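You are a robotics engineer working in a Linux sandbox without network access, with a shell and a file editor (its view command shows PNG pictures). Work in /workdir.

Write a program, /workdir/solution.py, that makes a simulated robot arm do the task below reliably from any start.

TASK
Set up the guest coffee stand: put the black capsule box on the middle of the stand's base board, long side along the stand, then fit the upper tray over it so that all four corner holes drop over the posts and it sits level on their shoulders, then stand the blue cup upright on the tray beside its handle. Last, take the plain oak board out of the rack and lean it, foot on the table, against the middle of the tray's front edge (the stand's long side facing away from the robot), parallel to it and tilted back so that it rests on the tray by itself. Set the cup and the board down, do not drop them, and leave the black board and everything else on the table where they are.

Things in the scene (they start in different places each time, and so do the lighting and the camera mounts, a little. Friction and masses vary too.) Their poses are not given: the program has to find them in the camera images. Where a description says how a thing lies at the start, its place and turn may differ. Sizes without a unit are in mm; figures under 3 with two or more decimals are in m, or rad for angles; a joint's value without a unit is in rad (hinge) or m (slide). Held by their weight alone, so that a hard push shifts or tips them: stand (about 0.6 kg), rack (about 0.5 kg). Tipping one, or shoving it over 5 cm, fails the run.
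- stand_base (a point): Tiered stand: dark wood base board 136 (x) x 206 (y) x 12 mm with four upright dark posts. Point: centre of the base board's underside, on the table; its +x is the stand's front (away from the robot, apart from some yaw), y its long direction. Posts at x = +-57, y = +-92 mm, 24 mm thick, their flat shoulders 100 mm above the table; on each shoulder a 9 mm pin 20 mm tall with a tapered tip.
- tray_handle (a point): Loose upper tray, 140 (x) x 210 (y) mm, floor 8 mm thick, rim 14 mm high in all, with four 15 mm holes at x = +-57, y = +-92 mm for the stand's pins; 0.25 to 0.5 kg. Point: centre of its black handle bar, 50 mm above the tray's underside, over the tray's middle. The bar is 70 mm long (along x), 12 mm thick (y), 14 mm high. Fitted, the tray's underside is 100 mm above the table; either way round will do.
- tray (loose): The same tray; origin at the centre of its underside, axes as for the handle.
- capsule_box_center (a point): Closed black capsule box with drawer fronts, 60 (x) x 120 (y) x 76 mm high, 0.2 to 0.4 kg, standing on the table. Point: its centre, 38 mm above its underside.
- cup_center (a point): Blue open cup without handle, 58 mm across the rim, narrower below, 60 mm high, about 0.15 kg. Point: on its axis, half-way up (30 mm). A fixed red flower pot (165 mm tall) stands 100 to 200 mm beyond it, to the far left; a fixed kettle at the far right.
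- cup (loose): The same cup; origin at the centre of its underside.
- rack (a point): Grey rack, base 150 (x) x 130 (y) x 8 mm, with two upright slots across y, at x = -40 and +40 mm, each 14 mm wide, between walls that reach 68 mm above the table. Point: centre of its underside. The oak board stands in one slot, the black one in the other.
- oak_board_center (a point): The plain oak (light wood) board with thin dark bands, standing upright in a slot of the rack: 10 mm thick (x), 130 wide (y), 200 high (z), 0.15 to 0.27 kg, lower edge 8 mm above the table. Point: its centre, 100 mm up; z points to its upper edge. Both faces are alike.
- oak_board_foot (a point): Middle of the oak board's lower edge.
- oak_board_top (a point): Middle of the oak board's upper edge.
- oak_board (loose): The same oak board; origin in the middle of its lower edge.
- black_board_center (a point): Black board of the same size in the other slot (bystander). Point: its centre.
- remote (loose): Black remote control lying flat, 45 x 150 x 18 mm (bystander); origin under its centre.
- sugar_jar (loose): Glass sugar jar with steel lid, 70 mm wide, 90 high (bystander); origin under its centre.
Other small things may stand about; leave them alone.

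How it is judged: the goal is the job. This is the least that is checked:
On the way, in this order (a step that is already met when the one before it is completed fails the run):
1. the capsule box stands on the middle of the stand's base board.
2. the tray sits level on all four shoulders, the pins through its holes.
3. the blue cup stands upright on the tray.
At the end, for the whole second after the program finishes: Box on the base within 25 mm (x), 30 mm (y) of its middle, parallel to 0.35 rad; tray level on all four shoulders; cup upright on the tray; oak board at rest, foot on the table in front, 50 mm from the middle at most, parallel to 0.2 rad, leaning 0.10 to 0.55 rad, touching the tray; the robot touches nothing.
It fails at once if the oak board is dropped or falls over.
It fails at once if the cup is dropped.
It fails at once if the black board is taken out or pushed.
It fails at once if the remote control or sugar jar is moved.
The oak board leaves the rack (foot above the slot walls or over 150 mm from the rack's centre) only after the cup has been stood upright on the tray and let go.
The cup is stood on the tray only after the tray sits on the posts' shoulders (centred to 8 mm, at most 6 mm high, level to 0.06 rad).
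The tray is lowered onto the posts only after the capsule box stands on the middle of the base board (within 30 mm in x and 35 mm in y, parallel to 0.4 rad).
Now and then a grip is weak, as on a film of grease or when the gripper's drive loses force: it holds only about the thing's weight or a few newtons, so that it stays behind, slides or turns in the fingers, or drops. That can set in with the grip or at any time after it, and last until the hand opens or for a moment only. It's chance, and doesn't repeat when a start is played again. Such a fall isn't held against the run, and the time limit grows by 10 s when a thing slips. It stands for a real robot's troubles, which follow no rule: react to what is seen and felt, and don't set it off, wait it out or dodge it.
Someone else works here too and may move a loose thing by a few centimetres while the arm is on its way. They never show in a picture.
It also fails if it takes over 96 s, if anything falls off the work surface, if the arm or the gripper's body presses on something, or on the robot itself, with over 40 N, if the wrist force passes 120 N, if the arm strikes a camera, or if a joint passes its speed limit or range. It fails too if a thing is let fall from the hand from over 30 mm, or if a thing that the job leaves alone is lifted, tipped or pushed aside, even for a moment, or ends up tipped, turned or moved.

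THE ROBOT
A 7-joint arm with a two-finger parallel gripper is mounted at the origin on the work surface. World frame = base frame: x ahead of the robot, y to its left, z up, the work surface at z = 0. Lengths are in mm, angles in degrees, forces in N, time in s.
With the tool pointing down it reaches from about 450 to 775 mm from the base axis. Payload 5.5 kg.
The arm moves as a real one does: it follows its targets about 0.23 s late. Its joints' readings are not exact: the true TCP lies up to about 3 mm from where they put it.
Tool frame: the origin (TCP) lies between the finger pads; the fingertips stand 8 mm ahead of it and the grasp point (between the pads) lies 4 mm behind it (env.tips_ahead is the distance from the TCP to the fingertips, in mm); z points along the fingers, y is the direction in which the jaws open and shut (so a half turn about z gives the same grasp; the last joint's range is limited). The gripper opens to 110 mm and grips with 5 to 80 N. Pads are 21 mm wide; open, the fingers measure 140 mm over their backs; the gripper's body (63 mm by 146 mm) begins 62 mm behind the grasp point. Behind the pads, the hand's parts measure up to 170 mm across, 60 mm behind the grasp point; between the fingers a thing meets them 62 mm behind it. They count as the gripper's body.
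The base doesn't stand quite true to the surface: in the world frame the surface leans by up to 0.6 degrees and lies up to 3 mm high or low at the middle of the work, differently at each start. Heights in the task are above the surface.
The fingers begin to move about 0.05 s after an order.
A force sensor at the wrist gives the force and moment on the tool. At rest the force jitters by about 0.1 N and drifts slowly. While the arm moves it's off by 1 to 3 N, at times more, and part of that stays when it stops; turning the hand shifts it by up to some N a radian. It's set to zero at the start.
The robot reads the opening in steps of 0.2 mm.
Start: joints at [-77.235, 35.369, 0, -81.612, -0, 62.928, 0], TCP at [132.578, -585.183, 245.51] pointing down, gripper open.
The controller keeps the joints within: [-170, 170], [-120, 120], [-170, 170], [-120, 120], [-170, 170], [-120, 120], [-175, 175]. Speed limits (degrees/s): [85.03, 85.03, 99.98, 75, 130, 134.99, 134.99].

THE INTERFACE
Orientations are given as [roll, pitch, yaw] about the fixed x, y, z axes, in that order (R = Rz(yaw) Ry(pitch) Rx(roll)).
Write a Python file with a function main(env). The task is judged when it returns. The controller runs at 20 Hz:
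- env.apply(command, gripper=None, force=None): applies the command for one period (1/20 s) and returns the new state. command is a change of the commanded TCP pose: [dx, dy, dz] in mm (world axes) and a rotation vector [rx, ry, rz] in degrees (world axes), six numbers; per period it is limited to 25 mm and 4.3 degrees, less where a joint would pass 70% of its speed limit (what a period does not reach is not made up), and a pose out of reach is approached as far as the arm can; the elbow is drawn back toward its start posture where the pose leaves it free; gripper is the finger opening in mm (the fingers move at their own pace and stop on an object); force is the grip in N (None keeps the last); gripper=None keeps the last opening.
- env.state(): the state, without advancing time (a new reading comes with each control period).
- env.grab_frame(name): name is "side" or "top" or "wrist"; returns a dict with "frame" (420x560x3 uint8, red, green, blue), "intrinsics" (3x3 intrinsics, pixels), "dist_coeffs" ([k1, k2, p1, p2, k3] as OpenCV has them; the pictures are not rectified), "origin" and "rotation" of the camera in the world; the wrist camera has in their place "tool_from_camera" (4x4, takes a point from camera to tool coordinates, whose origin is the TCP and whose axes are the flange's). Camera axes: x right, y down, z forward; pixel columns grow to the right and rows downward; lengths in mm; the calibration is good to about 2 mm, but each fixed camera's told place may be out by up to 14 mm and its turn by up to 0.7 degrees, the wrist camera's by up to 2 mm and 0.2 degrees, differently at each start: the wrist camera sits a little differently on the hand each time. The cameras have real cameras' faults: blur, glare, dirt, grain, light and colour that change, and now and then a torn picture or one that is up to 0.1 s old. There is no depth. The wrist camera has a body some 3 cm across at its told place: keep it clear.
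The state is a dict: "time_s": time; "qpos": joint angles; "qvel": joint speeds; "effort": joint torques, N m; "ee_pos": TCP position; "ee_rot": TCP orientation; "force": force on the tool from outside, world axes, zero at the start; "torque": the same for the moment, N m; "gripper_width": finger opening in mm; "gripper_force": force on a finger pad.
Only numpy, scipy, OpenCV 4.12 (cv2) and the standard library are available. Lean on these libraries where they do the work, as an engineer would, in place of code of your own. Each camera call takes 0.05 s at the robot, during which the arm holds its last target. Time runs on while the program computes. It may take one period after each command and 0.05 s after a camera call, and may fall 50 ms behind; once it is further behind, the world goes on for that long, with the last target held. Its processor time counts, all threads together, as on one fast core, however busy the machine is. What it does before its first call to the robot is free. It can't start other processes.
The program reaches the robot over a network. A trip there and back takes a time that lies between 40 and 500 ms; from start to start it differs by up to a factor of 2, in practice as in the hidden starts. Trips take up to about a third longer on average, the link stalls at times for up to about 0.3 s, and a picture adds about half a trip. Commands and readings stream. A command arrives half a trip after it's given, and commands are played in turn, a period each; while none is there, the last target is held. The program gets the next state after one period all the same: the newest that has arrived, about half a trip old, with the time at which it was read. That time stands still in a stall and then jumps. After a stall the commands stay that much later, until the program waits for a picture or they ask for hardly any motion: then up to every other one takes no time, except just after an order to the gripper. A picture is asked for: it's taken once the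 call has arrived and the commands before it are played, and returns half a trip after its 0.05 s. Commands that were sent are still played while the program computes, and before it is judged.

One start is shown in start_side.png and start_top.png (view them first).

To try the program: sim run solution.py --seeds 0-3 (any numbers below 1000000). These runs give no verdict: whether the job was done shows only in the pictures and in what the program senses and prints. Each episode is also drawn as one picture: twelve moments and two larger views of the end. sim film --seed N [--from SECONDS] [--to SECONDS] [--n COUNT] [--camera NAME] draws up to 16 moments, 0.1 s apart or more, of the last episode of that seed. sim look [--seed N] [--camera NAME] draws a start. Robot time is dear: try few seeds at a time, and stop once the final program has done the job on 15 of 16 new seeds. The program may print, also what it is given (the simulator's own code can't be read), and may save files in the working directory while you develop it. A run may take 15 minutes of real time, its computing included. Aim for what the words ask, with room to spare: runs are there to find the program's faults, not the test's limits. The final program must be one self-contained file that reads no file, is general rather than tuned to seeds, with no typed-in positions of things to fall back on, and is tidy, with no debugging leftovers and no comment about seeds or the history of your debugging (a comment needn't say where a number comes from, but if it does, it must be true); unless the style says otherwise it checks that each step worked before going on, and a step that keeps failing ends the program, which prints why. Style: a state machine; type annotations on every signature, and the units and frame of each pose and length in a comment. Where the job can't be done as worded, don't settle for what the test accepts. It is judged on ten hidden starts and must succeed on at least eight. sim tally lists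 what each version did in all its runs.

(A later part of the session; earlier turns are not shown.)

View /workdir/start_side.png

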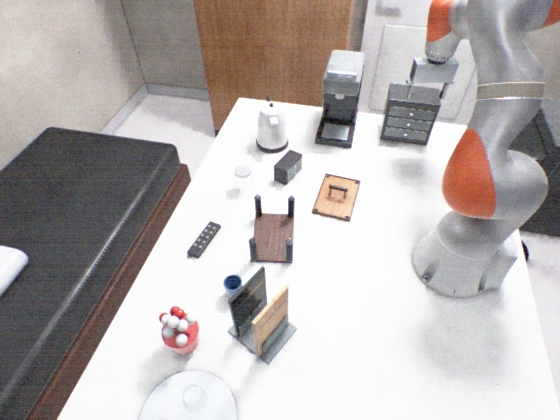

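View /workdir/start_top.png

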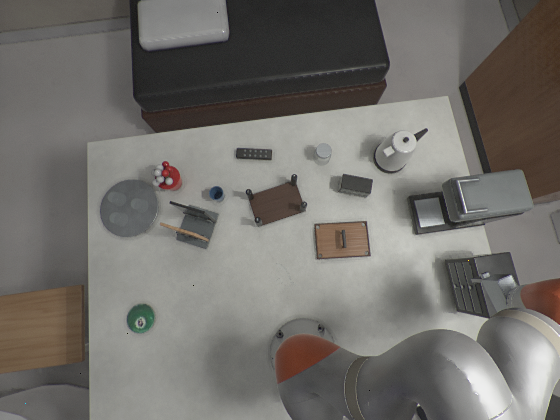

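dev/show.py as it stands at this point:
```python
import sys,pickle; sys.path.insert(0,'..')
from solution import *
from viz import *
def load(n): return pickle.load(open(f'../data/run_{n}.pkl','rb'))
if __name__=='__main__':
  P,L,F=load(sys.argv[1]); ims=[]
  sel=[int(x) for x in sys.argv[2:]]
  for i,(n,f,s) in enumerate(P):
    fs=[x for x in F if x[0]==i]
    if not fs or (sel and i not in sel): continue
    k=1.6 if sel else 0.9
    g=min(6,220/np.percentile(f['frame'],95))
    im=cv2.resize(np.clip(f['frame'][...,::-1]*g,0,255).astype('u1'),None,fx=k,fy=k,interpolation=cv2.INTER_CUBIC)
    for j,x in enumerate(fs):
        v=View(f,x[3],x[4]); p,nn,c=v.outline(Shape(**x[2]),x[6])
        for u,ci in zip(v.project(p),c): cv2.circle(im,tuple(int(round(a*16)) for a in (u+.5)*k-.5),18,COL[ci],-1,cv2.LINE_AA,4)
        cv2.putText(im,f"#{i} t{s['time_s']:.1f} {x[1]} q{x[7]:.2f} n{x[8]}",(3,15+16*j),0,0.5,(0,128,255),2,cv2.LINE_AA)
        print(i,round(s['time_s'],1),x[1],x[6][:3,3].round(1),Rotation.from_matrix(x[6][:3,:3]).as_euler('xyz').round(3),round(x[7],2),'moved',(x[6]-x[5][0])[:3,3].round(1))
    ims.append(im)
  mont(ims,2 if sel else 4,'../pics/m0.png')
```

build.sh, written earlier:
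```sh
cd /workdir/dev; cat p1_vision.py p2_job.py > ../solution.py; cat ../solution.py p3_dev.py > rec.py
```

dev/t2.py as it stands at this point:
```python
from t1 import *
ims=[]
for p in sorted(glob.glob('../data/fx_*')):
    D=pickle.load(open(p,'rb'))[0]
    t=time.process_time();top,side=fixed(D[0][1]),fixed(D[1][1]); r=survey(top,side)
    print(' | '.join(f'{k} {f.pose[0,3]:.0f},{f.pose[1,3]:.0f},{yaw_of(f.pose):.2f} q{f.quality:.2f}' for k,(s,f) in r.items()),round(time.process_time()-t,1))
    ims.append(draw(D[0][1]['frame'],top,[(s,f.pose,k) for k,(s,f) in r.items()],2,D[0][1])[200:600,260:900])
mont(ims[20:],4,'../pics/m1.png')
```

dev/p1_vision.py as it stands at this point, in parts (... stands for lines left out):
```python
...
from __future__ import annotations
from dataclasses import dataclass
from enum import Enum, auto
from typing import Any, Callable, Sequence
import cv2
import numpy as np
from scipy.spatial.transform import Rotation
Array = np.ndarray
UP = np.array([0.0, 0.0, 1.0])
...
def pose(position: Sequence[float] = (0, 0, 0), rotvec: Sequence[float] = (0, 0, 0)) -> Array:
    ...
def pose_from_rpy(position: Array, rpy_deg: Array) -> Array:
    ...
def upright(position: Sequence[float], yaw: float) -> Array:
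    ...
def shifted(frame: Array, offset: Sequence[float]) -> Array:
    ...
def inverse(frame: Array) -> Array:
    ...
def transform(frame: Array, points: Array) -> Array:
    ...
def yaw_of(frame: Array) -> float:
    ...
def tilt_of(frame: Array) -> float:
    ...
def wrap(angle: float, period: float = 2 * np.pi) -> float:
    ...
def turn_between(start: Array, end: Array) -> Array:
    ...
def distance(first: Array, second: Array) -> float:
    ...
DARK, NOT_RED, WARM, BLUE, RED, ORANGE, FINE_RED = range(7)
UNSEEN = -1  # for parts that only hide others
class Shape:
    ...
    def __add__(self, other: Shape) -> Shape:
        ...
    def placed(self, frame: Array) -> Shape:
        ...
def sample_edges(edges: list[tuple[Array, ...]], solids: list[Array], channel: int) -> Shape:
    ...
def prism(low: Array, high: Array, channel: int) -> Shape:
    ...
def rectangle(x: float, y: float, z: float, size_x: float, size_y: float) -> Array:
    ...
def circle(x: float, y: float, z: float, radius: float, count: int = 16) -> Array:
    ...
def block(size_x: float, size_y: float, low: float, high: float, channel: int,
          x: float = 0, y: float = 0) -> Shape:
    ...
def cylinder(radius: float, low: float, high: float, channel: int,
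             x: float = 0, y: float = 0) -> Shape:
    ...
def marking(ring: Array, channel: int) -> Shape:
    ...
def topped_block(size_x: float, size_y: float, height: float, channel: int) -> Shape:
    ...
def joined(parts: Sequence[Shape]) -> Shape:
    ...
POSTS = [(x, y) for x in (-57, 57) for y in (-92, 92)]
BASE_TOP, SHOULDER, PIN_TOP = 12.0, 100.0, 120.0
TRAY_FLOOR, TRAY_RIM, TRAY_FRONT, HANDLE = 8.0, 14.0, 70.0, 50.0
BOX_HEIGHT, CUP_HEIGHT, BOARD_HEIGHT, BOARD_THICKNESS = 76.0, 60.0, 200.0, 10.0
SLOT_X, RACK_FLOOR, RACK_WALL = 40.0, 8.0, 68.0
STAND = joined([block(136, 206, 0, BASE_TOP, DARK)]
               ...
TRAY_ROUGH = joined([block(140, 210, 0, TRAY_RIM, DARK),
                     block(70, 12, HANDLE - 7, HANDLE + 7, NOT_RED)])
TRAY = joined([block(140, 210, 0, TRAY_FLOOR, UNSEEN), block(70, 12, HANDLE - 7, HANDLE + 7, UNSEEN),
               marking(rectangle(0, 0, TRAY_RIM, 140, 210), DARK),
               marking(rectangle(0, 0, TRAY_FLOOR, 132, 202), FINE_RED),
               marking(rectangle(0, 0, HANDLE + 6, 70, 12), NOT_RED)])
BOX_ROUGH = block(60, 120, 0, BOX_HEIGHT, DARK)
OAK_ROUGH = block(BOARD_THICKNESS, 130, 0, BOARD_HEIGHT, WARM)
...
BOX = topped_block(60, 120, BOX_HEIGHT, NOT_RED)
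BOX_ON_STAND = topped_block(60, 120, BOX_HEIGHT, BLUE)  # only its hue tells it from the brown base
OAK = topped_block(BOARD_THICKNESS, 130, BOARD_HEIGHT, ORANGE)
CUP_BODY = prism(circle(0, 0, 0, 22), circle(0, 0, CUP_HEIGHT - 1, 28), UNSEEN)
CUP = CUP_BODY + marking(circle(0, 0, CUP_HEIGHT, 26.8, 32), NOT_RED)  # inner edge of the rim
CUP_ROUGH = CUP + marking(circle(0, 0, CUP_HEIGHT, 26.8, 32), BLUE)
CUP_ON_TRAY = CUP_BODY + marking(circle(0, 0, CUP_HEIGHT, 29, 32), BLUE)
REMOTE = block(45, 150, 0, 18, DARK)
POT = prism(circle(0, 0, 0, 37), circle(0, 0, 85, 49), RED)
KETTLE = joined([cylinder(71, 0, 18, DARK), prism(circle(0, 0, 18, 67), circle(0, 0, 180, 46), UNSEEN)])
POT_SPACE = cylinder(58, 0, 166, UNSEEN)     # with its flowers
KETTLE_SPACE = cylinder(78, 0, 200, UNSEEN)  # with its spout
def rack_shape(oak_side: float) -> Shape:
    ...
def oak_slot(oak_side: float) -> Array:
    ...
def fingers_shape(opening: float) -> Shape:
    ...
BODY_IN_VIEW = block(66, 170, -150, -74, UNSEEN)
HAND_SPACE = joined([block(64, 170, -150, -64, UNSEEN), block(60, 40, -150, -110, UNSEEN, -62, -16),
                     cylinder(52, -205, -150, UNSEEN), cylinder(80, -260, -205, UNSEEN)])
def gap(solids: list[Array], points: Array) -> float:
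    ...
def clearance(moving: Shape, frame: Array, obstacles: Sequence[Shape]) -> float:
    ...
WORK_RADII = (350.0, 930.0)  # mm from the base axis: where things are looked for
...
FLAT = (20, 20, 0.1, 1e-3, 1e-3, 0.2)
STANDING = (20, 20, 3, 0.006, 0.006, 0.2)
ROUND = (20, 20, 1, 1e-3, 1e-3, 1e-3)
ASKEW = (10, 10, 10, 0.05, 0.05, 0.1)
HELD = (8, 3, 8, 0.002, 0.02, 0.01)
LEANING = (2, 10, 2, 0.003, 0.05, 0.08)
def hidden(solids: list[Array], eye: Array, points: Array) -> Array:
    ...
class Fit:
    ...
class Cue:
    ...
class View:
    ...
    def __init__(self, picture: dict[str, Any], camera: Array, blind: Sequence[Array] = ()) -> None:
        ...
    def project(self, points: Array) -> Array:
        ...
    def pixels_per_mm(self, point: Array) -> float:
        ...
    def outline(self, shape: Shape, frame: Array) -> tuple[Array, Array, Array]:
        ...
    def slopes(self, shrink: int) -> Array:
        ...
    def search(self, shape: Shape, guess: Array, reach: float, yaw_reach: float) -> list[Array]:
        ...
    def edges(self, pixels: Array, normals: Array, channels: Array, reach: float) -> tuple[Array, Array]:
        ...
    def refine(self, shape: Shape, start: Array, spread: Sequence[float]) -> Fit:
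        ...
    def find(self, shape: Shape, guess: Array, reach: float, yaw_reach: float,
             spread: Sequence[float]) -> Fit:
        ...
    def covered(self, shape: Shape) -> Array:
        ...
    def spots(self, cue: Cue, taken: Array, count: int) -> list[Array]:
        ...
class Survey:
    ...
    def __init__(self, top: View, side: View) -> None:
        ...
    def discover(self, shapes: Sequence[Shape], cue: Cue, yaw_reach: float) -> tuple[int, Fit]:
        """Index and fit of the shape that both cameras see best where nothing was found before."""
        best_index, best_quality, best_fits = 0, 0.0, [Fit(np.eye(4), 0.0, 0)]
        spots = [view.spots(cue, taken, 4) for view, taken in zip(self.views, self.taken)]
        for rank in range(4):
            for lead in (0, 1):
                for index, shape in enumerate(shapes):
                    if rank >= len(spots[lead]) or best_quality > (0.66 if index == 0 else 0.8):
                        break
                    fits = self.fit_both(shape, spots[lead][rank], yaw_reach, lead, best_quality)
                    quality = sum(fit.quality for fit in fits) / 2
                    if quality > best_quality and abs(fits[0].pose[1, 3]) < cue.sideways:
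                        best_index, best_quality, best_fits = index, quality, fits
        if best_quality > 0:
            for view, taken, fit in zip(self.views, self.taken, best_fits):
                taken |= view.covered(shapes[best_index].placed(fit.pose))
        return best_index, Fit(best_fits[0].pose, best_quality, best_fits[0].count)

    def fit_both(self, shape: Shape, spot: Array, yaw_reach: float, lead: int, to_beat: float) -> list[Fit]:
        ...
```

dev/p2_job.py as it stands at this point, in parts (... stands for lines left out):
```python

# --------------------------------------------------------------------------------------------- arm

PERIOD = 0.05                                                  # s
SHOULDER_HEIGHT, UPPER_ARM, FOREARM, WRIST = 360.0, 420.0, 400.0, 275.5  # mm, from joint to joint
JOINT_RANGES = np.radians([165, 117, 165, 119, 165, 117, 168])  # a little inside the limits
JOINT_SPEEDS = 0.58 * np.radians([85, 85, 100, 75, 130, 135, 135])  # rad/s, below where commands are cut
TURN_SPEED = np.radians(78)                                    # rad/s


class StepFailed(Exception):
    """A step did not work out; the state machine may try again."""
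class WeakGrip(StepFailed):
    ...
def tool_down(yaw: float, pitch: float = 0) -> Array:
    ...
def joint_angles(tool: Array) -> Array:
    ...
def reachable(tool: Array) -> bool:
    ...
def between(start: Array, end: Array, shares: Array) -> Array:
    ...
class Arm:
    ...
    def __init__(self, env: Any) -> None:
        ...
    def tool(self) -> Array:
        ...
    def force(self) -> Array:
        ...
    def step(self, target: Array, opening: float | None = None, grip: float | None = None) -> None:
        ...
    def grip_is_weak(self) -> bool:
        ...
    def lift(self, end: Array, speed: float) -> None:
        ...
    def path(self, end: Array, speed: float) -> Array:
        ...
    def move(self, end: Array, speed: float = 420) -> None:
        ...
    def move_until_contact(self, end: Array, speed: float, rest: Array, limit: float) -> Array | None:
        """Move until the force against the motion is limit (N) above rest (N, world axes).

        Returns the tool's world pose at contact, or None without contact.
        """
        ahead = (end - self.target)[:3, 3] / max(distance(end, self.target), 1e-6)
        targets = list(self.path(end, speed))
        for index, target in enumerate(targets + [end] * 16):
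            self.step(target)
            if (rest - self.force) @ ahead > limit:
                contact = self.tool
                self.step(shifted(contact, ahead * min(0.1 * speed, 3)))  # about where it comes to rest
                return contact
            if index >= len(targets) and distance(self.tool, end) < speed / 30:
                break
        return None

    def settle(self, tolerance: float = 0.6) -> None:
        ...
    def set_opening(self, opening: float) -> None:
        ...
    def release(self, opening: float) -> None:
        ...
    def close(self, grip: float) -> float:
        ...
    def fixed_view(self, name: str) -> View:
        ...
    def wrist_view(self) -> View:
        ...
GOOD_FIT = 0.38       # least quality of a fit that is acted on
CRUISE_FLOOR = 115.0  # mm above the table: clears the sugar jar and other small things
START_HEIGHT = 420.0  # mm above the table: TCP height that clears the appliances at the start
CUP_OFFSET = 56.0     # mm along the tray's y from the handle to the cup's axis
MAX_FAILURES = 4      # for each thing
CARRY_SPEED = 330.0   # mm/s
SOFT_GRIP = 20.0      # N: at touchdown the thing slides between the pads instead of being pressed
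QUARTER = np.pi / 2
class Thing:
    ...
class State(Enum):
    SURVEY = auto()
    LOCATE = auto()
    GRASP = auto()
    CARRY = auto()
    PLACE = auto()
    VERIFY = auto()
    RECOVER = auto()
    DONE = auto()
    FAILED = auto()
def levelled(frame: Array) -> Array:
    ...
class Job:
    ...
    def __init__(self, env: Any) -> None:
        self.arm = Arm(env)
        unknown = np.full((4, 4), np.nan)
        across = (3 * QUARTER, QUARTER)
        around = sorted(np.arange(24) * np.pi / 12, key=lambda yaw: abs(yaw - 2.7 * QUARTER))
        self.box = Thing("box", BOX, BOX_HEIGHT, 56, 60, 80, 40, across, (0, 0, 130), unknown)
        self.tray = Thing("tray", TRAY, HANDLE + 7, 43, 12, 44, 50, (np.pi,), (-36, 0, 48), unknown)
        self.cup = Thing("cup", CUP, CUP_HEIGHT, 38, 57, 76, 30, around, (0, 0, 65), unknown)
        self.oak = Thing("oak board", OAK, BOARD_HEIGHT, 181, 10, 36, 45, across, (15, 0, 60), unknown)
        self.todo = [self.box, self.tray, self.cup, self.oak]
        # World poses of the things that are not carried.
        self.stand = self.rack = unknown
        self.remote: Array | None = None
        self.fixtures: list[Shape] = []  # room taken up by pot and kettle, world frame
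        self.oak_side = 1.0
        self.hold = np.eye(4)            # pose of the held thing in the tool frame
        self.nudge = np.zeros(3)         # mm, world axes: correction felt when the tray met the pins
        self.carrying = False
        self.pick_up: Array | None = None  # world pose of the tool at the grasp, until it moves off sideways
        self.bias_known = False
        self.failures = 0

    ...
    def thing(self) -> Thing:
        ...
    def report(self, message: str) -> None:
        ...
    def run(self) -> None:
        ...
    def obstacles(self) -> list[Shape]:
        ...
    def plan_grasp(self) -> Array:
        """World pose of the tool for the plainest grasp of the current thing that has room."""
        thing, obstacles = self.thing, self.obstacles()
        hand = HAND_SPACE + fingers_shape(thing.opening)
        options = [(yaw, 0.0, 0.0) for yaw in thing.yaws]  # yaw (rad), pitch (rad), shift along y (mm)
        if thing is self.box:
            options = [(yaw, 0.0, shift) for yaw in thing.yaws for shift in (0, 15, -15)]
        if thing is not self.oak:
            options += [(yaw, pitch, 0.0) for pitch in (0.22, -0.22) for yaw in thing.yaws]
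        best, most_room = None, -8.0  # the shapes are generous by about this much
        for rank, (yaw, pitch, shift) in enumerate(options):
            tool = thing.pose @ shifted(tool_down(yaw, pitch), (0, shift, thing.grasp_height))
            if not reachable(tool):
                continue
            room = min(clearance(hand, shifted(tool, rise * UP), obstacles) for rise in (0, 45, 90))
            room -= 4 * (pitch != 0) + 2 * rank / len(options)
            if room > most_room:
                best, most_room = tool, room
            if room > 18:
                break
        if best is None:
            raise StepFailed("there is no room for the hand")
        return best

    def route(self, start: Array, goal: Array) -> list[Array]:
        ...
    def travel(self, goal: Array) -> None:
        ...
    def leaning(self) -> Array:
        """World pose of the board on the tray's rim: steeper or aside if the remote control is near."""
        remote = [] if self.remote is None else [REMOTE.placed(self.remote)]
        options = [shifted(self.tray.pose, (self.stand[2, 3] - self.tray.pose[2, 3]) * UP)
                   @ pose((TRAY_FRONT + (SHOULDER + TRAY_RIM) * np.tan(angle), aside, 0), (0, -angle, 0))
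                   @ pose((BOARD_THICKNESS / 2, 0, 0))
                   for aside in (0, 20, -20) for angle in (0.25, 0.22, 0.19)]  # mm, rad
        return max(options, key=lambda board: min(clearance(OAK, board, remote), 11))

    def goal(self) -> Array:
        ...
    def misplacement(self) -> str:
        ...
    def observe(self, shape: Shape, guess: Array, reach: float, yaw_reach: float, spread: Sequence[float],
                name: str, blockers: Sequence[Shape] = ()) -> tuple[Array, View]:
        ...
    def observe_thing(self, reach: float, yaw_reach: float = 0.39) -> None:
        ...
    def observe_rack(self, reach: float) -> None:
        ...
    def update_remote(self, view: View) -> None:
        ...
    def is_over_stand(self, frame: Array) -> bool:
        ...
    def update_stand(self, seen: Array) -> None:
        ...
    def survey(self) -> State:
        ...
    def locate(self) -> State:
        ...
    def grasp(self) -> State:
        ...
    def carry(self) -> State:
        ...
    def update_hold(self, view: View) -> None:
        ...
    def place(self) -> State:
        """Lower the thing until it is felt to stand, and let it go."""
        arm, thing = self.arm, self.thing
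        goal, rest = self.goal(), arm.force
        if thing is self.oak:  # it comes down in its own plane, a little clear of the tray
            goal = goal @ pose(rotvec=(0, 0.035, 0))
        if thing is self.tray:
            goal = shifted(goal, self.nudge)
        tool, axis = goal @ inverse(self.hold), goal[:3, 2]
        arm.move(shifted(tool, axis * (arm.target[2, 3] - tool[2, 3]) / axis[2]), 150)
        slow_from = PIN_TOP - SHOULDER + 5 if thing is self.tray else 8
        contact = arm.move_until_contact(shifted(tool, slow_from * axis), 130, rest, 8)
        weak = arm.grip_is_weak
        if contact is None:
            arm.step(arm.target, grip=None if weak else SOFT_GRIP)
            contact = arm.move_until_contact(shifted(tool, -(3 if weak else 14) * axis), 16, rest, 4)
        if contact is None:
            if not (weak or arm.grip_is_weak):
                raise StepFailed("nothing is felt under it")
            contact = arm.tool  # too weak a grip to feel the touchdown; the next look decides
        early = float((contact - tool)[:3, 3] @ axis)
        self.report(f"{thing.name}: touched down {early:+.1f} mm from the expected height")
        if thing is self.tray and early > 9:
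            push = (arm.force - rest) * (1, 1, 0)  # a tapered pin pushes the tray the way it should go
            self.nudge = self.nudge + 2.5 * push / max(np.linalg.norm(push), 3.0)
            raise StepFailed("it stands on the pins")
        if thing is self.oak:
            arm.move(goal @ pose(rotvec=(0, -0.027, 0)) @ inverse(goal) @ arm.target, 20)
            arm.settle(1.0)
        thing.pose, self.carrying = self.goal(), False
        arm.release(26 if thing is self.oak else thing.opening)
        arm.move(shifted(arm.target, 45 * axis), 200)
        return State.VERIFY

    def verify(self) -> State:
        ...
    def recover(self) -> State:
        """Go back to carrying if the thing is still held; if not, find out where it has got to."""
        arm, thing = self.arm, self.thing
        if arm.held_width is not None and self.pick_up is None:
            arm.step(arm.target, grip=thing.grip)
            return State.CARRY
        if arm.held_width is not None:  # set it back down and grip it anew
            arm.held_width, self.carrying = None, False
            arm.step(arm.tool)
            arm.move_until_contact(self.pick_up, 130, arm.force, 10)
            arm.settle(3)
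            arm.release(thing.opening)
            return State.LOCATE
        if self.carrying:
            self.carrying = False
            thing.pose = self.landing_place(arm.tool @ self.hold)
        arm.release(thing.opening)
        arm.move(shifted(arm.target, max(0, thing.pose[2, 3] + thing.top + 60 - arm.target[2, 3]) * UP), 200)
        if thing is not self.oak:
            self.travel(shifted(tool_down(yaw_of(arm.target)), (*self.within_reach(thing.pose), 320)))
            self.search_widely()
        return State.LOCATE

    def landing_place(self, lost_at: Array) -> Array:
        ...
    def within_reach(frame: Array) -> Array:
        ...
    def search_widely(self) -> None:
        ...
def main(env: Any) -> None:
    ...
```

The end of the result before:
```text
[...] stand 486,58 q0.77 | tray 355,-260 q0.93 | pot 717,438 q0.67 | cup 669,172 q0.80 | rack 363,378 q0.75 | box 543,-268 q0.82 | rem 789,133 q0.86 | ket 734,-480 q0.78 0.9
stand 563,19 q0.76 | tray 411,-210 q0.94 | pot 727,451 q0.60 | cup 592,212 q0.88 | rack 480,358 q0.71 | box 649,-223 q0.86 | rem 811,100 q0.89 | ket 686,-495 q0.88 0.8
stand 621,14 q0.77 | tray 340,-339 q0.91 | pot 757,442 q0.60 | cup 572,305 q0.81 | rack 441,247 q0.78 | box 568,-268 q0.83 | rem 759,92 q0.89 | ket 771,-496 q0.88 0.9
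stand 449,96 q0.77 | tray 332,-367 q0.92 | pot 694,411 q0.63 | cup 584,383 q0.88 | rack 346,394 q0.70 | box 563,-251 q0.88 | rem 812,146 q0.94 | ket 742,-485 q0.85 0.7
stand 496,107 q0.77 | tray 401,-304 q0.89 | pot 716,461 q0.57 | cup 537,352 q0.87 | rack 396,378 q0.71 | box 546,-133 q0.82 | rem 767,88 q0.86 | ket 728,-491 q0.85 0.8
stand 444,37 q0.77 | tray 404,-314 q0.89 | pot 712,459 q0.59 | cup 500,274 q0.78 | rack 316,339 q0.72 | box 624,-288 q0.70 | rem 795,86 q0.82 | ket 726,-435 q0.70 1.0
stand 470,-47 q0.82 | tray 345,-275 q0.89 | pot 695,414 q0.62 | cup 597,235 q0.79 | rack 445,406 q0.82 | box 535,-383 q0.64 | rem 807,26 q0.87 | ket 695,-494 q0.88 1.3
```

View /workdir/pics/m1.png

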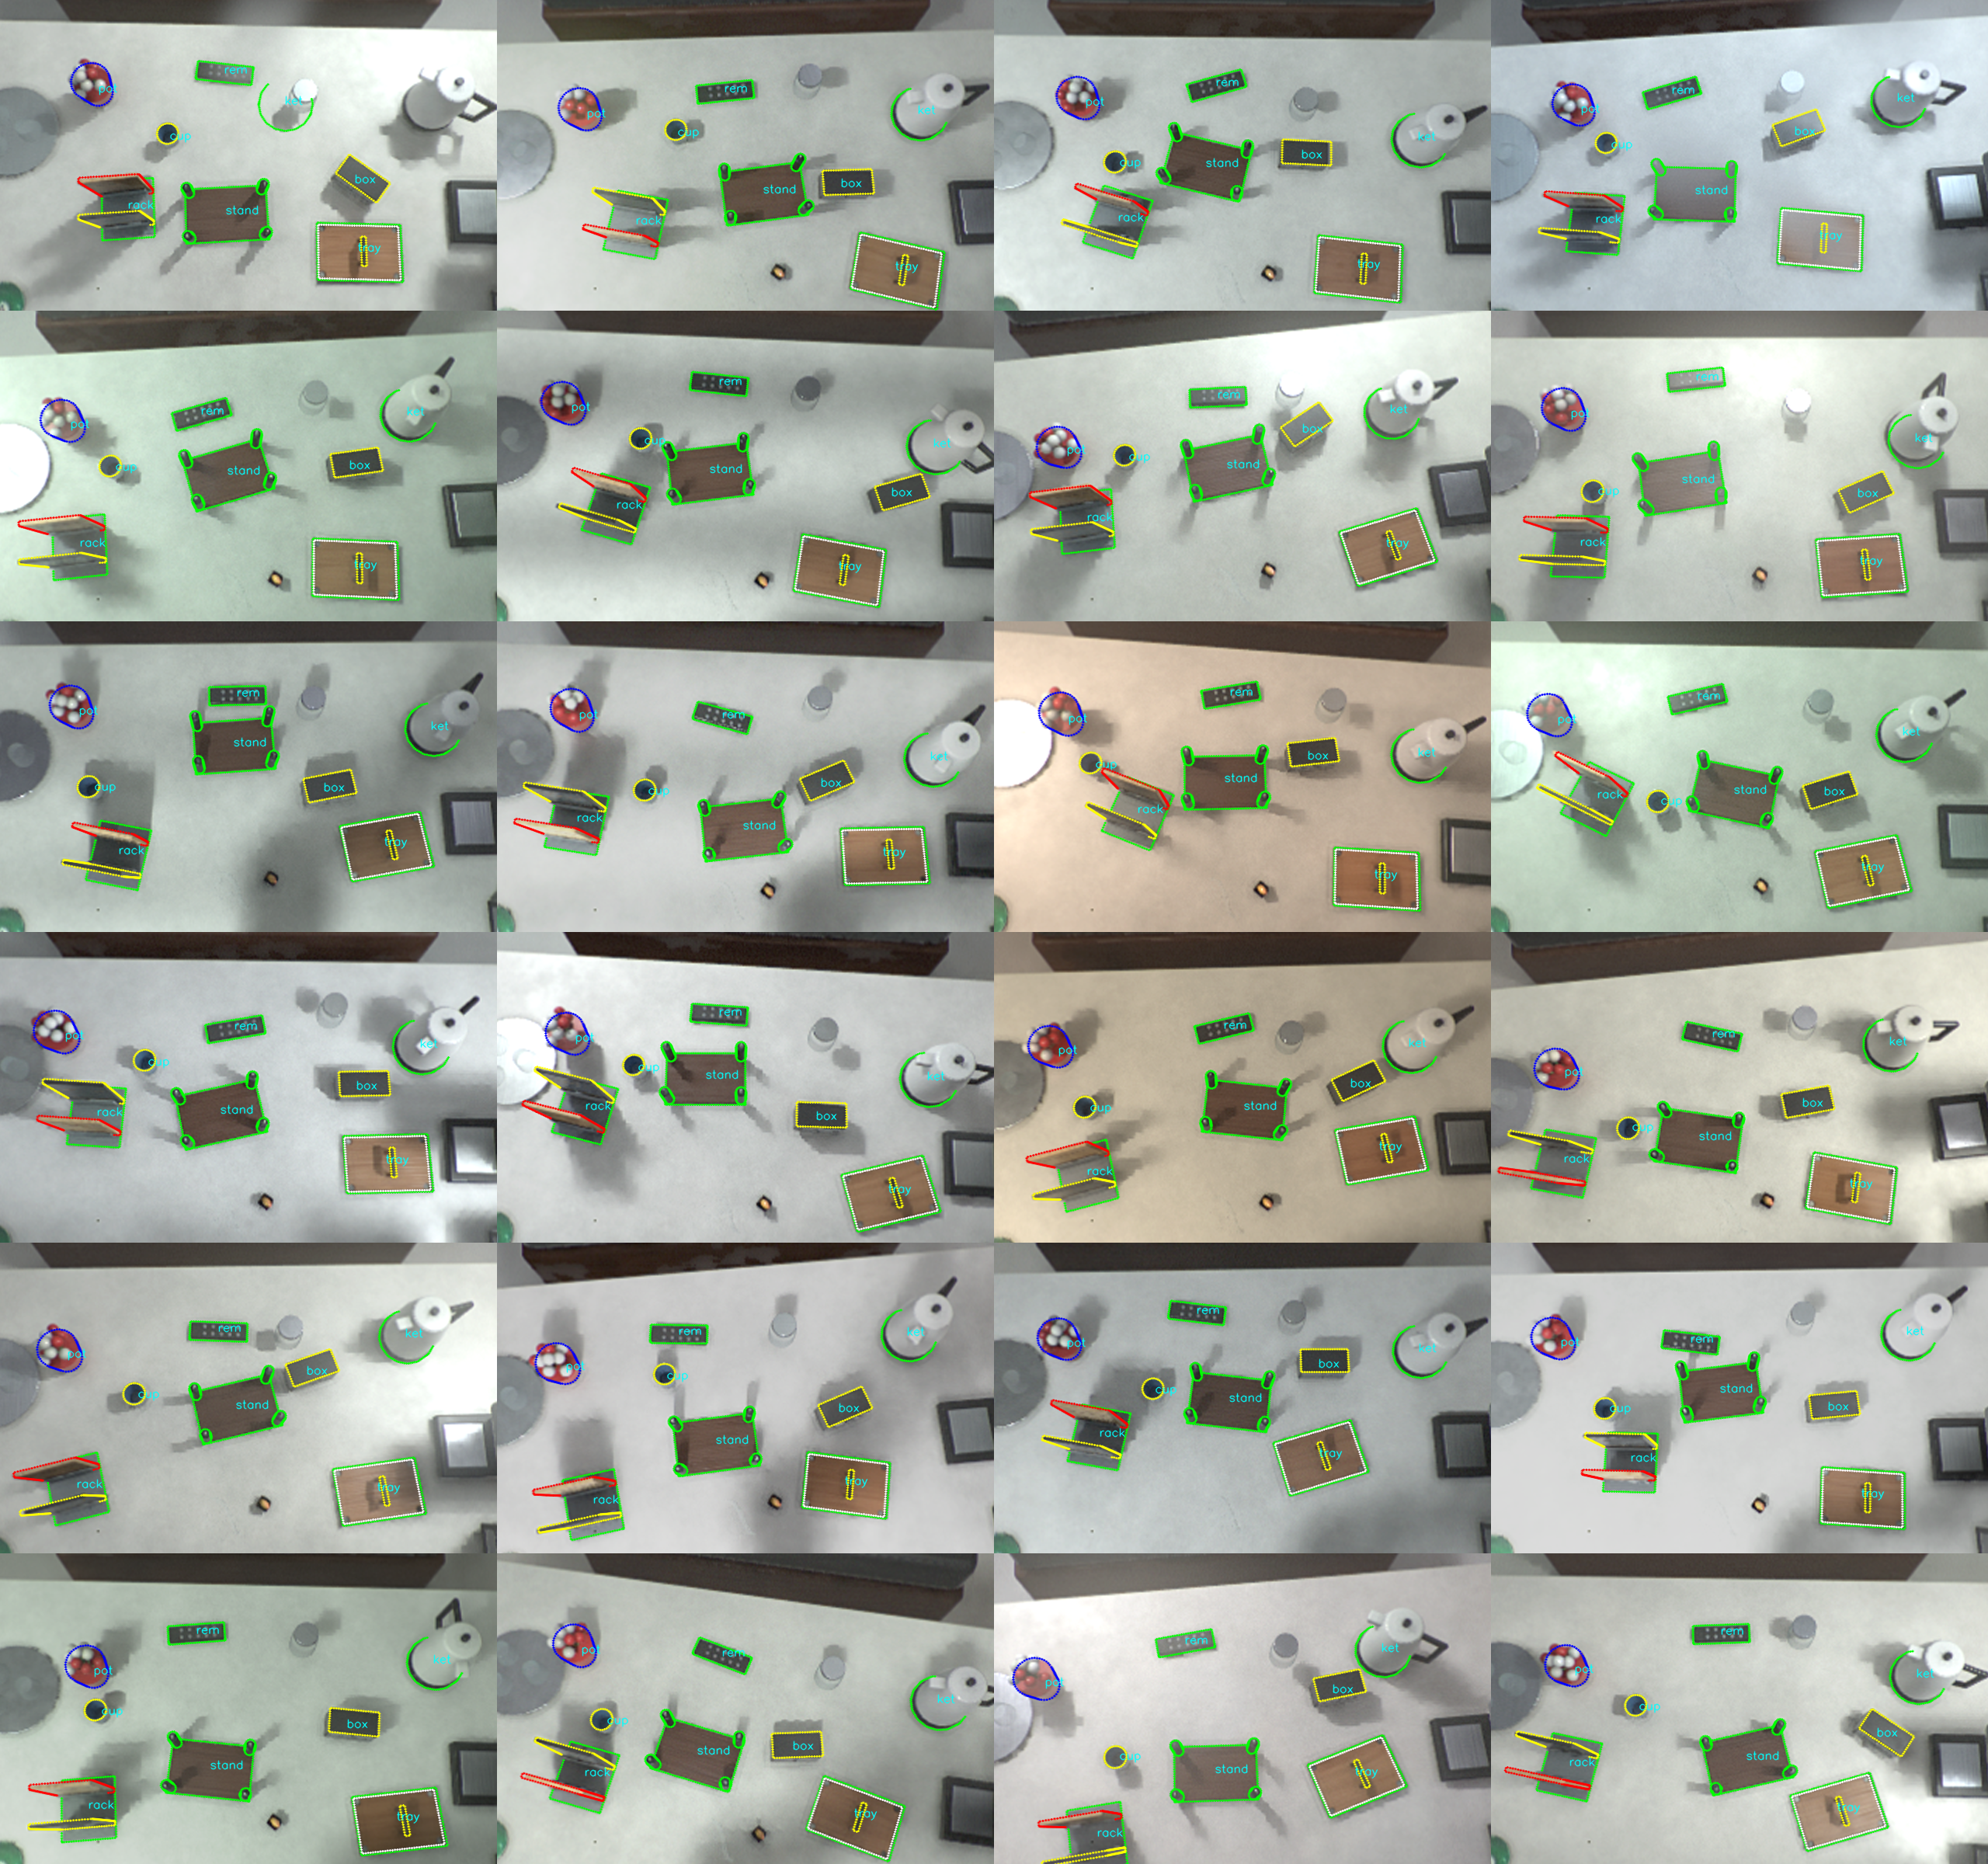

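```bash
cd /workdir/dev; sed -i 's/view.spots(cue, taken, 4)/view.spots(cue, taken, 6)/; s/for rank in range(4)/for rank in range(6)/' p1_vision.py; sed -i 's/for rise in (0, 45))/for rise in (0, 45, 90))/' p2_job.py; sh build.sh; cat > t7.py <<'E'
from show import *
import glob,time
class Env:
    def __init__(s,D): s.D=D; s.s=dict(D[0][2])
    def state(s): return s.s
    def apply(s,c,gripper=None,force=None): return s.s
    def grab_frame(s,n): return s.D[n=='side'][1]
for k,p in enumerate(sorted(glob.glob('../data/fx_*'))):
    D=pickle.load(open(p,'rb'))[0]; j=Job(Env(D)); j.survey(); o=f'{k+17} '
    while j.todo:
        t=j.thing; t0=time.process_time()
        try: g=j.plan_grasp()
        except StepFailed as e: o+=f'| {t.name} NOROOM '; t.pose=j.goal() if t is not j.cup else t.pose; j.todo.pop(0); continue
        dt=time.process_time()-t0
        room=min(clearance(HAND_SPACE+fingers_shape(t.opening),shifted(g,r*UP),j.obstacles()) for r in (0,45,90))
        j.hold=inverse(g)@t.pose; j.arm.target=g; G=j.goal(); T=G@inverse(j.hold)
        r2=clearance(HAND_SPACE+fingers_shape(26 if t is j.oak else t.opening),T,j.obstacles())
        j.arm.held_width=10; j.arm.opening=t.opening
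        rt=j.route(g,shifted(T,j.stand[:3,:3]@np.array(t.approach,float))); j.arm.held_width=None
        bad=[n for n,x in (('hov',shifted(g,150*UP)),('goal',T),('lv',rt[0]),('arr',rt[1])) if not reachable(x)]
        o+=f"| {t.name[:3]} y{np.degrees(yaw_of(g))%360:.0f} p{np.pi-tilt_of(g):.1f} r{room:.0f}/{r2:.0f} h{rt[0][2,3]-t.grasp_height:.0f} {dt:.1f}s {bad or ''} "
        t.pose=G; j.todo.pop(0)
    print(o,round(tilt_of(G),2))
E
export OMP_NUM_THREADS=1 OPENBLAS_NUM_THREADS=1; python3 t7.py
```

```text
17 | box y262 p0.0 r60/47 h135 0.0s  | tra y197 p0.0 r60/46 h115 0.0s  | cup y285 p0.0 r21/20 h115 0.0s  | oak y253 p0.0 r35/8 h233 0.0s   0.19
18 | box y279 p0.0 r60/47 h135 0.0s  | tra y184 p0.0 r60/46 h135 0.0s  | cup y105 p0.0 r19/20 h115 0.1s  | oak y260 p0.0 r35/4 h151 0.0s   0.25
19 | box y272 p0.0 r42/41 h135 0.0s  | tra y183 p0.0 r60/46 h135 0.0s  | cup y345 p0.0 r20/20 h135 0.1s  | oak y281 p0.0 r35/4 h191 0.0s   0.25
20 | box y285 p0.0 r49/47 h135 0.0s  | tra y182 p0.0 r60/46 h135 0.0s  | cup y240 p0.0 r45/20 h115 0.0s  | oak y293 p0.0 r35/4 h231 0.0s   0.25
21 | box y259 p0.0 r60/47 h135 0.0s  | tra y170 p0.0 r60/46 h135 0.0s  | cup y255 p0.0 r22/20 h135 0.0s  | oak y285 p0.0 r35/4 h231 0.0s   0.25
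22 | box y277 p0.0 r20/32 h135 0.0s  | tra y191 p0.0 r60/46 h135 0.0s  | cup y240 p0.0 r49/20 h115 0.0s  | oak y283 p0.0 r35/4 h151 0.0s   0.25
23 | box y252 p0.0 r33/47 h135 0.0s  | tra y166 p0.0 r60/46 h135 0.0s  | cup y195 p0.0 r37/20 h115 0.0s  | oak y258 p0.0 r35/4 h231 0.0s   0.25
24 | box y293 p0.0 r24/32 h135 0.0s ['goal'] | tra y166 p0.0 r60/46 h135 0.0s ['arr'] | cup y240 p0.0 r60/20 h115 0.0s ['goal'] | oak y272 p0.0 r35/4 h151 0.0s ['goal']  0.25
25 | box y287 p0.0 r60/47 h135 0.0s  | tra y190 p0.0 r60/46 h135 0.0s  | cup y240 p0.0 r23/20 h115 0.0s  | oak y253 p0.0 r35/4 h131 0.0s   0.25
26 | box y279 p0.0 r49/47 h135 0.0s  | tra y168 p0.0 r60/46 h135 0.0s  | cup y240 p0.0 r26/20 h115 0.0s  | oak y290 p0.0 r35/7 h233 0.0s   0.19
27 | box y267 p0.0 r60/47 h135 0.0s  | tra y170 p0.0 r60/46 h135 0.0s  | cup y240 p0.0 r37/20 h115 0.0s  | oak y266 p0.0 r35/4 h111 0.0s   0.25
28 | box y277 p0.0 r33/47 h135 0.0s  | tra y197 p0.0 r60/46 h135 0.0s  | cup y270 p0.0 r10/20 h135 0.3s  | oak y261 p0.0 r35/4 h191 0.0s   0.25
29 | box y257 p0.0 r-7/32 h135 0.0s  | tra y177 p0.0 r60/46 h135 0.0s  | cup y270 p0.0 r19/20 h115 0.0s  | oak y284 p0.0 r35/4 h151 0.0s   0.25
30 | box y267 p0.0 r33/47 h135 0.0s  | tra y167 p0.0 r60/46 h135 0.0s  | cup y240 p0.0 r41/20 h115 0.0s  | oak y279 p0.0 r35/4 h151 0.0s   0.25
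31 | box y301 p0.0 r60/47 h135 0.0s  | tra y169 p0.0 r60/46 h135 0.0s  | cup y210 p0.0 r23/20 h115 0.0s  | oak y270 p0.0 r35/4 h191 0.0s   0.25
32 | box y285 p0.0 r54/47 h135 0.0s  | tra y186 p0.0 r60/46 h135 0.0s  | cup y240 p0.0 r34/20 h115 0.0s  | oak y267 p0.0 r35/4 h231 0.0s   0.25
33 | box y273 p0.0 r47/47 h135 0.0s  | tra y194 p0.0 r60/46 h135 0.0s ['arr'] | cup y240 p0.0 r23/20 h215 0.0s  | oak y273 p0.0 r35/4 h151 0.0s   0.25
34 | box y257 p0.0 r25/47 h135 0.0s  | tra y181 p0.0 r60/46 h135 0.0s  | cup y240 p0.0 r37/20 h115 0.0s  | oak y264 p0.0 r35/4 h231 0.0s   0.25
35 | box y260 p0.0 r3/47 h135 0.0s  | tra y194 p0.0 r60/46 h135 0.0s  | cup y240 p0.0 r55/20 h115 0.0s  | oak y250 p0.0 r35/4 h231 0.0s   0.25
36 | box y244 p0.0 r25/47 h135 0.0s  | tra y193 p0.0 r60/46 h135 0.0s  | cup y270 p0.0 r23/20 h115 0.0s  | oak y283 p0.0 r35/7 h193 0.0s   0.19
37 | box y234 p0.0 r42/47 h135 0.0s  | tra y180 p0.0 r60/46 h135 0.0s  | cup y240 p0.0 r43/20 h115 0.0s  | oak y275 p0.0 r35/4 h151 0.0s   0.25
38 | box y270 p0.0 r49/47 h135 0.0s  | tra y165 p0.0 r60/46 h135 0.0s  | cup y240 p0.0 r60/20 h115 0.0s  | oak y258 p0.0 r35/4 h231 0.0s   0.25
39 | box y268 p0.0 r49/47 h135 0.0s  | tra y174 p0.0 r60/46 h135 0.0s  | cup y180 p0.0 r21/20 h115 0.1s  | oak y253 p0.0 r35/4 h191 0.0s   0.25
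40 | box y287 p0.0 r60/47 h135 0.0s  | tra y171 p0.0 r60/46 h135 0.0s  | cup y60 p0.0 r24/20 h115 0.1s  | oak y262 p0.0 r35/4 h191 0.0s   0.25
41 | box y275 p0.0 r60/47 h135 0.0s  | tra y175 p0.0 r60/46 h115 0.0s  | cup y225 p0.0 r21/20 h115 0.0s  | oak y273 p0.0 r35/4 h151 0.0s   0.25
42 | box y289 p0.0 r37/47 h135 0.0s  | tra y172 p0.0 r60/46 h135 0.0s  | cup y240 p0.0 r24/20 h135 0.0s  | oak y257 p0.0 r35/4 h191 0.0s   0.25
43 | box y297 p0.0 r49/47 h135 0.0s  | tra y190 p0.0 r60/46 h135 0.0s  | cup y225 p0.0 r18/20 h115 0.0s  | oak y270 p0.0 r35/4 h151 0.0s   0.25
44 | box y293 p0.0 r39/47 h135 0.0s  | tra y184 p0.0 r60/46 h135 0.0s  | cup y195 p0.0 r22/20 h115 0.0s  | oak y268 p0.0 r35/4 h191 0.0s   0.25
45 | box y281 p0.0 r40/47 h135 0.0s  | tra y189 p0.0 r60/46 h135 0.0s  | cup y240 p0.0 r27/20 h115 0.0s  | oak y258 p0.0 r35/8 h193 0.0s   0.19
46 | box y296 p0.0 r49/47 h135 0.0s  | tra y184 p0.0 r60/46 h135 0.0s  | cup y240 p0.0 r34/20 h115 0.0s  | oak y264 p0.0 r35/4 h231 0.0s   0.25
47 | box y281 p0.0 r49/47 h135 0.0s  | tra y181 p0.0 r60/46 h135 0.0s  | cup y15 p0.0 r21/20 h235 0.1s  | oak y252 p0.0 r35/4 h191 0.0s   0.25
48 | box y289 p0.0 r49/47 h135 0.0s  | tra y192 p0.0 r60/46 h135 0.0s  | cup y120 p0.0 r21/20 h115 0.1s  | oak y245 p0.0 r35/4 h191 0.0s   0.25
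49 | box y272 p0.0 r60/47 h115 0.0s  | tra y182 p0.0 r60/46 h135 0.0s  | cup y270 p0.0 r24/20 h115 0.0s  | oak y267 p0.0 r35/4 h231 0.0s   0.25
50 | box y272 p0.0 r60/47 h135 0.0s  | tra y196 p0.0 r60/46 h115 0.0s  | cup y270 p0.0 r19/20 h115 0.0s  | oak y259 p0.0 r35/4 h231 0.0s   0.25
51 | box y293 p0.0 r43/47 h135 0.0s  | tra y188 p0.0 r60/46 h135 0.0s  | cup y240 p0.0 r21/20 h135 0.0s  | oak y283 p0.0 r35/4 h191 0.0s   0.25
52 | box y274 p0.0 r54/47 h135 0.0s  | tra y163 p0.0 r60/46 h135 0.0s  | cup y255 p0.0 r35/20 h115 0.0s  | oak y254 p0.0 r35/4 h231 0.0s   0.25
53 | box y289 p0.0 r49/47 h135 0.0s  | tra y187 p0.0 r60/46 h115 0.0s  | cup y240 p0.0 r58/20 h115 0.0s  | oak y283 p0.0 r35/4 h151 0.0s   0.25
54 | box y288 p0.0 r51/47 h135 0.0s  | tra y168 p0.0 r60/46 h135 0.0s  | cup y240 p0.0 r29/20 h115 0.0s  | oak y277 p0.0 r35/4 h191 0.0s   0.25
55 | box y269 p0.0 r49/47 h135 0.0s  | tra y195 p0.0 r60/46 h135 0.0s  | cup y270 p0.0 r35/20 h115 0.0s  | oak y258 p0.0 r35/4 h191 0.0s   0.25
56 | box y274 p0.0 r60/47 h135 0.0s  | tra y175 p0.0 r60/46 h115 0.0s  | cup y225 p0.0 r19/20 h135 0.0s  | oak y268 p0.0 r35/7 h233 0.0s   0.19
57 | box y266 p0.0 r60/47 h135 0.0s  | tra y187 p0.0 r60/46 h135 0.0s  | cup y15 p0.0 r22/20 h115 0.0s  | oak y276 p0.0 r35/4 h191 0.0s   0.25
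58 | box y281 p0.0 r49/47 h135 0.0s  | tra y168 p0.0 r60/46 h135 0.0s  | cup y210 p0.0 r18/20 h135 0.0s  | oak y263 p0.0 r35/4 h231 0.0s   0.25
59 | box y277 p0.0 r48/47 h135 0.0s  | tra y196 p0.0 r60/46 h135 0.0s  | cup y240 p0.0 r32/20 h115 0.0s  | oak y274 p0.0 r35/4 h191 0.0s   0.25
60 | box y236 p0.0 r33/47 h135 0.0s  | tra y197 p0.0 r60/46 h135 0.0s  | cup y240 p0.0 r54/20 h115 0.0s  | oak y259 p0.0 r35/4 h231 0.0s   0.25
```

```bash
cd /workdir/dev; python3 - <<'E'
s=open('p2_job.py').read()
a=s.index("        options = [(yaw, 0.0, 0.0)"); b=s.index("            tool = thing.pose @ shifted(tool_down")
s=s[:a]+'''        pitches = (0,) if thing is self.oak else (0, 0.22, -0.22)       # rad
        shifts = (0, 12, -12, 24, -24) if thing is self.box else (0,)  # mm along its y
        options = [(yaw, pitch, shift) for pitch in pitches for shift in shifts for yaw in thing.yaws]
        best, most_room = None, -12.0  # mm: the shapes are generous by about this much
        for rank, (yaw, pitch, shift) in enumerate(options):
'''+s[b:]
s=s.replace("            room -= 4 * (pitch != 0) + 2 * rank / len(options)\n","            room -= 6 * rank / len(options)\n")
s=s.replace("across = (3 * QUARTER, QUARTER)","across = (3 * QUARTER, QUARTER)")
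s=s.replace('''                self.step(shifted(contact, ahead * min(0.1 * speed, 3)))  # about where it comes to rest
''','''                rest_at = shifted(contact, ahead * min(0.1 * speed, 3))
                count = int(distance(self.target, rest_at) / 12) + 1  # the commands have run ahead
                for back in between(self.target, rest_at, np.arange(1, count + 1) / count):
                    self.step(back)
''')
s=s.replace("            arm.step(arm.tool)\n","")
s=s.replace("165, 119, 165","165, 119.5, 165")
s=s.replace('''        return max(options, key=lambda board: min(clearance(OAK, board, remote), 11))''','''        return max(options, key=lambda board: min(clearance(OAK, board, remote), 11)
                   + reachable(board @ inverse(self.hold)))''')
s=s.replace("steeper or aside if the remote control is near.","steeper or aside if room or reach is short.")
s=s.replace("shifted(tool, slow_from * axis), 130,","shifted(tool, slow_from * axis), 110,")
open('p2_job.py','w').write(s)
E
sh build.sh; export OMP_NUM_THREADS=1 OPENBLAS_NUM_THREADS=1; python3 t7.py | grep "^2[489]\|^35"; python3 -c "
from show import *
P,L,F=load(301384); q=np.array([s['qpos'] for c,g,s in L]); print(q.min(0),q.max(0))"; cd ..;  sim run dev/rec.py --seeds 17,28,29,35,47 | grep -v "DBG remote\|in place"
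```

```text
24 | box y293 p0.0 r22/35 h135 0.0s  | tra y166 p0.0 r60/46 h135 0.0s ['arr'] | cup y240 p0.0 r60/20 h115 0.0s  | oak y272 p0.0 r35/6 h152 0.0s   0.22
28 | box y277 p0.0 r33/47 h135 0.0s  | tra y197 p0.0 r60/46 h135 0.0s  | cup y270 p0.0 r10/20 h135 0.3s  | oak y261 p0.0 r35/4 h191 0.0s   0.25
29 | box y77 p0.2 r7/18 h135 0.1s  | tra y177 p0.0 r60/46 h135 0.0s  | cup y270 p0.0 r19/20 h115 0.0s  | oak y284 p0.0 r35/4 h151 0.0s   0.25
35 | box y260 p0.2 r13/18 h135 0.1s  | tra y194 p0.0 r60/46 h135 0.0s  | cup y240 p0.0 r55/20 h115 0.0s  | oak y250 p0.0 r35/4 h231 0.0s   0.25
[ -77.23641913    8.22992186  -19.44951032 -118.8359162   -19.02202857
   25.88729438 -121.86430493] [ 4.69874189e+01  5.67202425e+01  2.64511335e+01 -6.75708388e+01
  1.22455504e+01  8.40818296e+01  2.94792592e-03]
seed 17: ran (62.55 s, 0.57 s of it while the program computed)
  peaks (forces smoothed over 0.04 s; joint_speed as a share of its limit): {'wrist_N': 34.25, 'joint_speed': 0.57}
  printed:
     14.8 s  box: touched down -1.2 mm from the expected height
    DBG at box [-2.9 -0.3 11.5] 0.012 0.0
    DBG hold [-2.3 -0.8 -3.4] [-0.    -0.006 -0.007] 0.61
    DBG strip [-1.5  1.6  0. ] -0.0094 126
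     30.4 s  tray: touched down +0.6 mm from the expected height
    DBG at tray [-0.7  0.2 97.9] 0.014 0.015
     43.2 s  cup: touched down +2.4 mm from the expected height
    DBG at cup [ 0.2 53.6  8.2] -0.262 0.0
     58.5 s  oak board: touched down +2.9 mm from the expected height
    DBG at oak board [ 51.5   5.4 195.3] 0.005 0.241
     61.1 s  the stand is set up
    cpu 3.8 BOX:0.91 BOX:0.90 STAND:0.80 STAND:0.77 BOX_ON_STAND:0.80 TRAY:0.61 TRAY:0.67 TRAY:0.61 TRAY:0.62 TRAY:0.59 STAND:0.71 TRAY:0.68 CUP:0.75 CUP:0.62 TRAY:0.68 REMOTE:0.97 CUP_ON_TRAY:0.73 RACK:0.56 OAK:0.89 RACK:0.50 OAK:0.91 TRAY:0.50 REMOTE:0.66 OAK:0.71
    /workdir/data/run_321644.pkl
seed 28: ran (23.98 s, 1.64 s of it while the program computed)
  peaks (forces smoothed over 0.04 s; joint_speed as a share of its limit): {'wrist_N': 28.85, 'joint_speed': 0.54}
  printed:
     15.7 s  box: touched down -2.0 mm from the expected height
     19.8 s  box: VERIFY failed: the box is not seen where expected (fit 0.35)
     21.0 s  box: RECOVER failed: it is not seen standing anywhere near; it may have fallen over
     21.5 s  box: RECOVER failed: it is not seen standing anywhere near; it may have fallen over
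     22.0 s  box: RECOVER failed: it is not seen standing anywhere near; it may have fallen over
     22.4 s  box: RECOVER failed: it is not seen standing anywhere near; it may have fallen over
     22.4 s  giving up: the box step failed 5 times
    cpu 4.0 BOX:0.64 BOX:0.72 STAND:0.63 STAND:0.76 BOX_ON_STAND:0.36 BOX_ON_STAND:0.36 BOX_ON_STAND:0.35 BOX:0.37 BOX_ON_STAND:0.35 BOX:0.36 BOX_ON_STAND:0.36 BOX:0.38 BOX_ON_STAND:0.37 BOX:0.38 BOX_ON_STAND:0.36
    /workdir/data/run_311518.pkl
seed 29: ran (57.98 s, 1.43 s of it while the program computed)
  peaks (forces smoothed over 0.04 s; joint_speed as a share of its limit): {'wrist_N': 29.05, 'joint_speed': 0.55}
  printed:
     15.5 s  box: touched down +0.2 mm from the expected height
    DBG at box [ 4.3 -1.1 14.7] 0.014 0.0
    DBG hold [-2.9 -1.9 -3.1] [-0.    -0.006  0.001] 0.67
    DBG strip [-0.  -1.7  0. ] 0.0016 125
     30.1 s  tray: touched down +0.6 mm from the expected height
    DBG at tray [  3.1   2.4 104.7] 0.002 0.003
     41.9 s  cup: touched down -0.6 mm from the expected height
    DBG at cup [-1.1 56.2  8.4] -0.0 0.0
     54.2 s  oak board: touched down +1.0 mm from the expected height
    DBG at oak board [ 59.    3.3 194.6] 0.007 0.26
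     56.6 s  the stand is set up
    cpu 5.3 BOX:0.90 BOX:0.93 STAND:0.64 STAND:0.79 BOX_ON_STAND:0.45 TRAY:0.69 TRAY:0.72 TRAY:0.67 TRAY:0.65 TRAY:0.53 STAND:0.81 TRAY:0.68 CUP:0.69 CUP:0.64 TRAY:0.64 REMOTE:0.00 CUP_ON_TRAY:0.84 RACK:0.56 OAK:0.85 RACK:0.60 OAK:0.77 TRAY:0.51 REMOTE:0.82 OAK:0.68
    /workdir/data/run_330119.pkl
seed 35: ran (56.42 s, 1.02 s of it while the program computed)
  peaks (forces smoothed over 0.04 s; joint_speed as a share of its limit): {'wrist_N': 34.2, 'joint_speed': 0.59}; upsets: ['capsule_box was moved 22 mm at 4.5 s']
  printed:
     14.2 s  box: touched down -2.2 mm from the expected height
    DBG at box [-1.3  1.3 13.8] 0.002 0.0
    DBG hold [-0.5  0.2  0.4] [ 0.    -0.003 -0.   ] 0.76
    DBG strip [-0.4 -2.2 -0. ] 0.0011 123
     28.3 s  tray: touched down +3.1 mm from the expected height
    DBG at tray [  0.9   0.8 104.3] 0.003 0.016
     39.4 s  cup: touched down +0.2 mm from the expected height
    DBG at cup [-0.5 53.7  8.2] 0.524 0.0
     52.6 s  oak board: touched down +2.0 mm from the expected height
    DBG at oak board [ 57.   -1.4 194.7] 0.006 0.259
     55.1 s  the stand is set up
    cpu 3.8 BOX:0.86 BOX:0.93 STAND:0.63 STAND:0.73 BOX_ON_STAND:0.63 TRAY:0.79 TRAY:0.86 TRAY:0.76 TRAY:0.77 TRAY:0.60 STAND:0.52 TRAY:0.84 CUP:0.69 CUP:0.68 TRAY:0.65 REMOTE:0.00 CUP_ON_TRAY:0.91 RACK:0.47 OAK:0.89 RACK:0.49 OAK:0.81 TRAY:0.67 REMOTE:0.57 OAK:0.56
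    /workdir/data/run_319594.pkl
seed 47: ran (64.58 s, 1.36 s of it while the program computed)
  peaks (forces smoothed over 0.04 s; joint_speed as a share of its limit): {'wrist_N': 32.16, 'joint_speed': 0.59}
  printed:
      9.5 s  box: CARRY failed: the grip fell to 12.7 N
     20.4 s  box: touched down -1.5 mm from the expected height
    DBG at box [ 4.5  0.1 12.1] -0.001 0.0
    DBG hold [-3.8 -1.7 -3.1] [ 0.    -0.006 -0.003] 0.79
    DBG strip [-0.2 -0.1  0. ] 0.0028 125
     35.3 s  tray: touched down +5.7 mm from the expected height
    DBG at tray [ 2.3  1.2 98.7] 0.003 0.042
     47.6 s  cup: touched down +3.2 mm from the expected height
    DBG at cup [ 0.7 57.7  8.4] -0.524 0.0
     60.6 s  oak board: touched down -0.7 mm from the expected height
    DBG at oak board [ 56.    4.  194.6] 0.002 0.257
     63.2 s  the stand is set up
    cpu 5.1 BOX:0.89 BOX:0.92 BOX:0.89 BOX:0.91 STAND:0.81 STAND:0.76 BOX_ON_STAND:0.48 TRAY:0.55 TRAY:0.63 TRAY:0.79 TRAY:0.79 TRAY:0.75 STAND:0.81 TRAY:0.69 CUP:0.73 CUP:0.68 TRAY:0.62 REMOTE:0.91 CUP_ON_TRAY:0.79 RACK:0.53 OAK:0.87 RACK:0.59 OAK:0.81 TRAY:0.50 REMOTE:0.77 OAK:0.72
    /workdir/data/run_330072.pkl
seed 17 drawn, picture: /workdir/pics/film_63_17.png
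seed 28 drawn, picture: /workdir/pics/film_63_28.png
seed 29 drawn, picture: /workdir/pics/film_63_29.png
seed 35 drawn, picture: /workdir/pics/film_63_35.png
seed 47 drawn, picture: /workdir/pics/film_63_47.png
5 run
```

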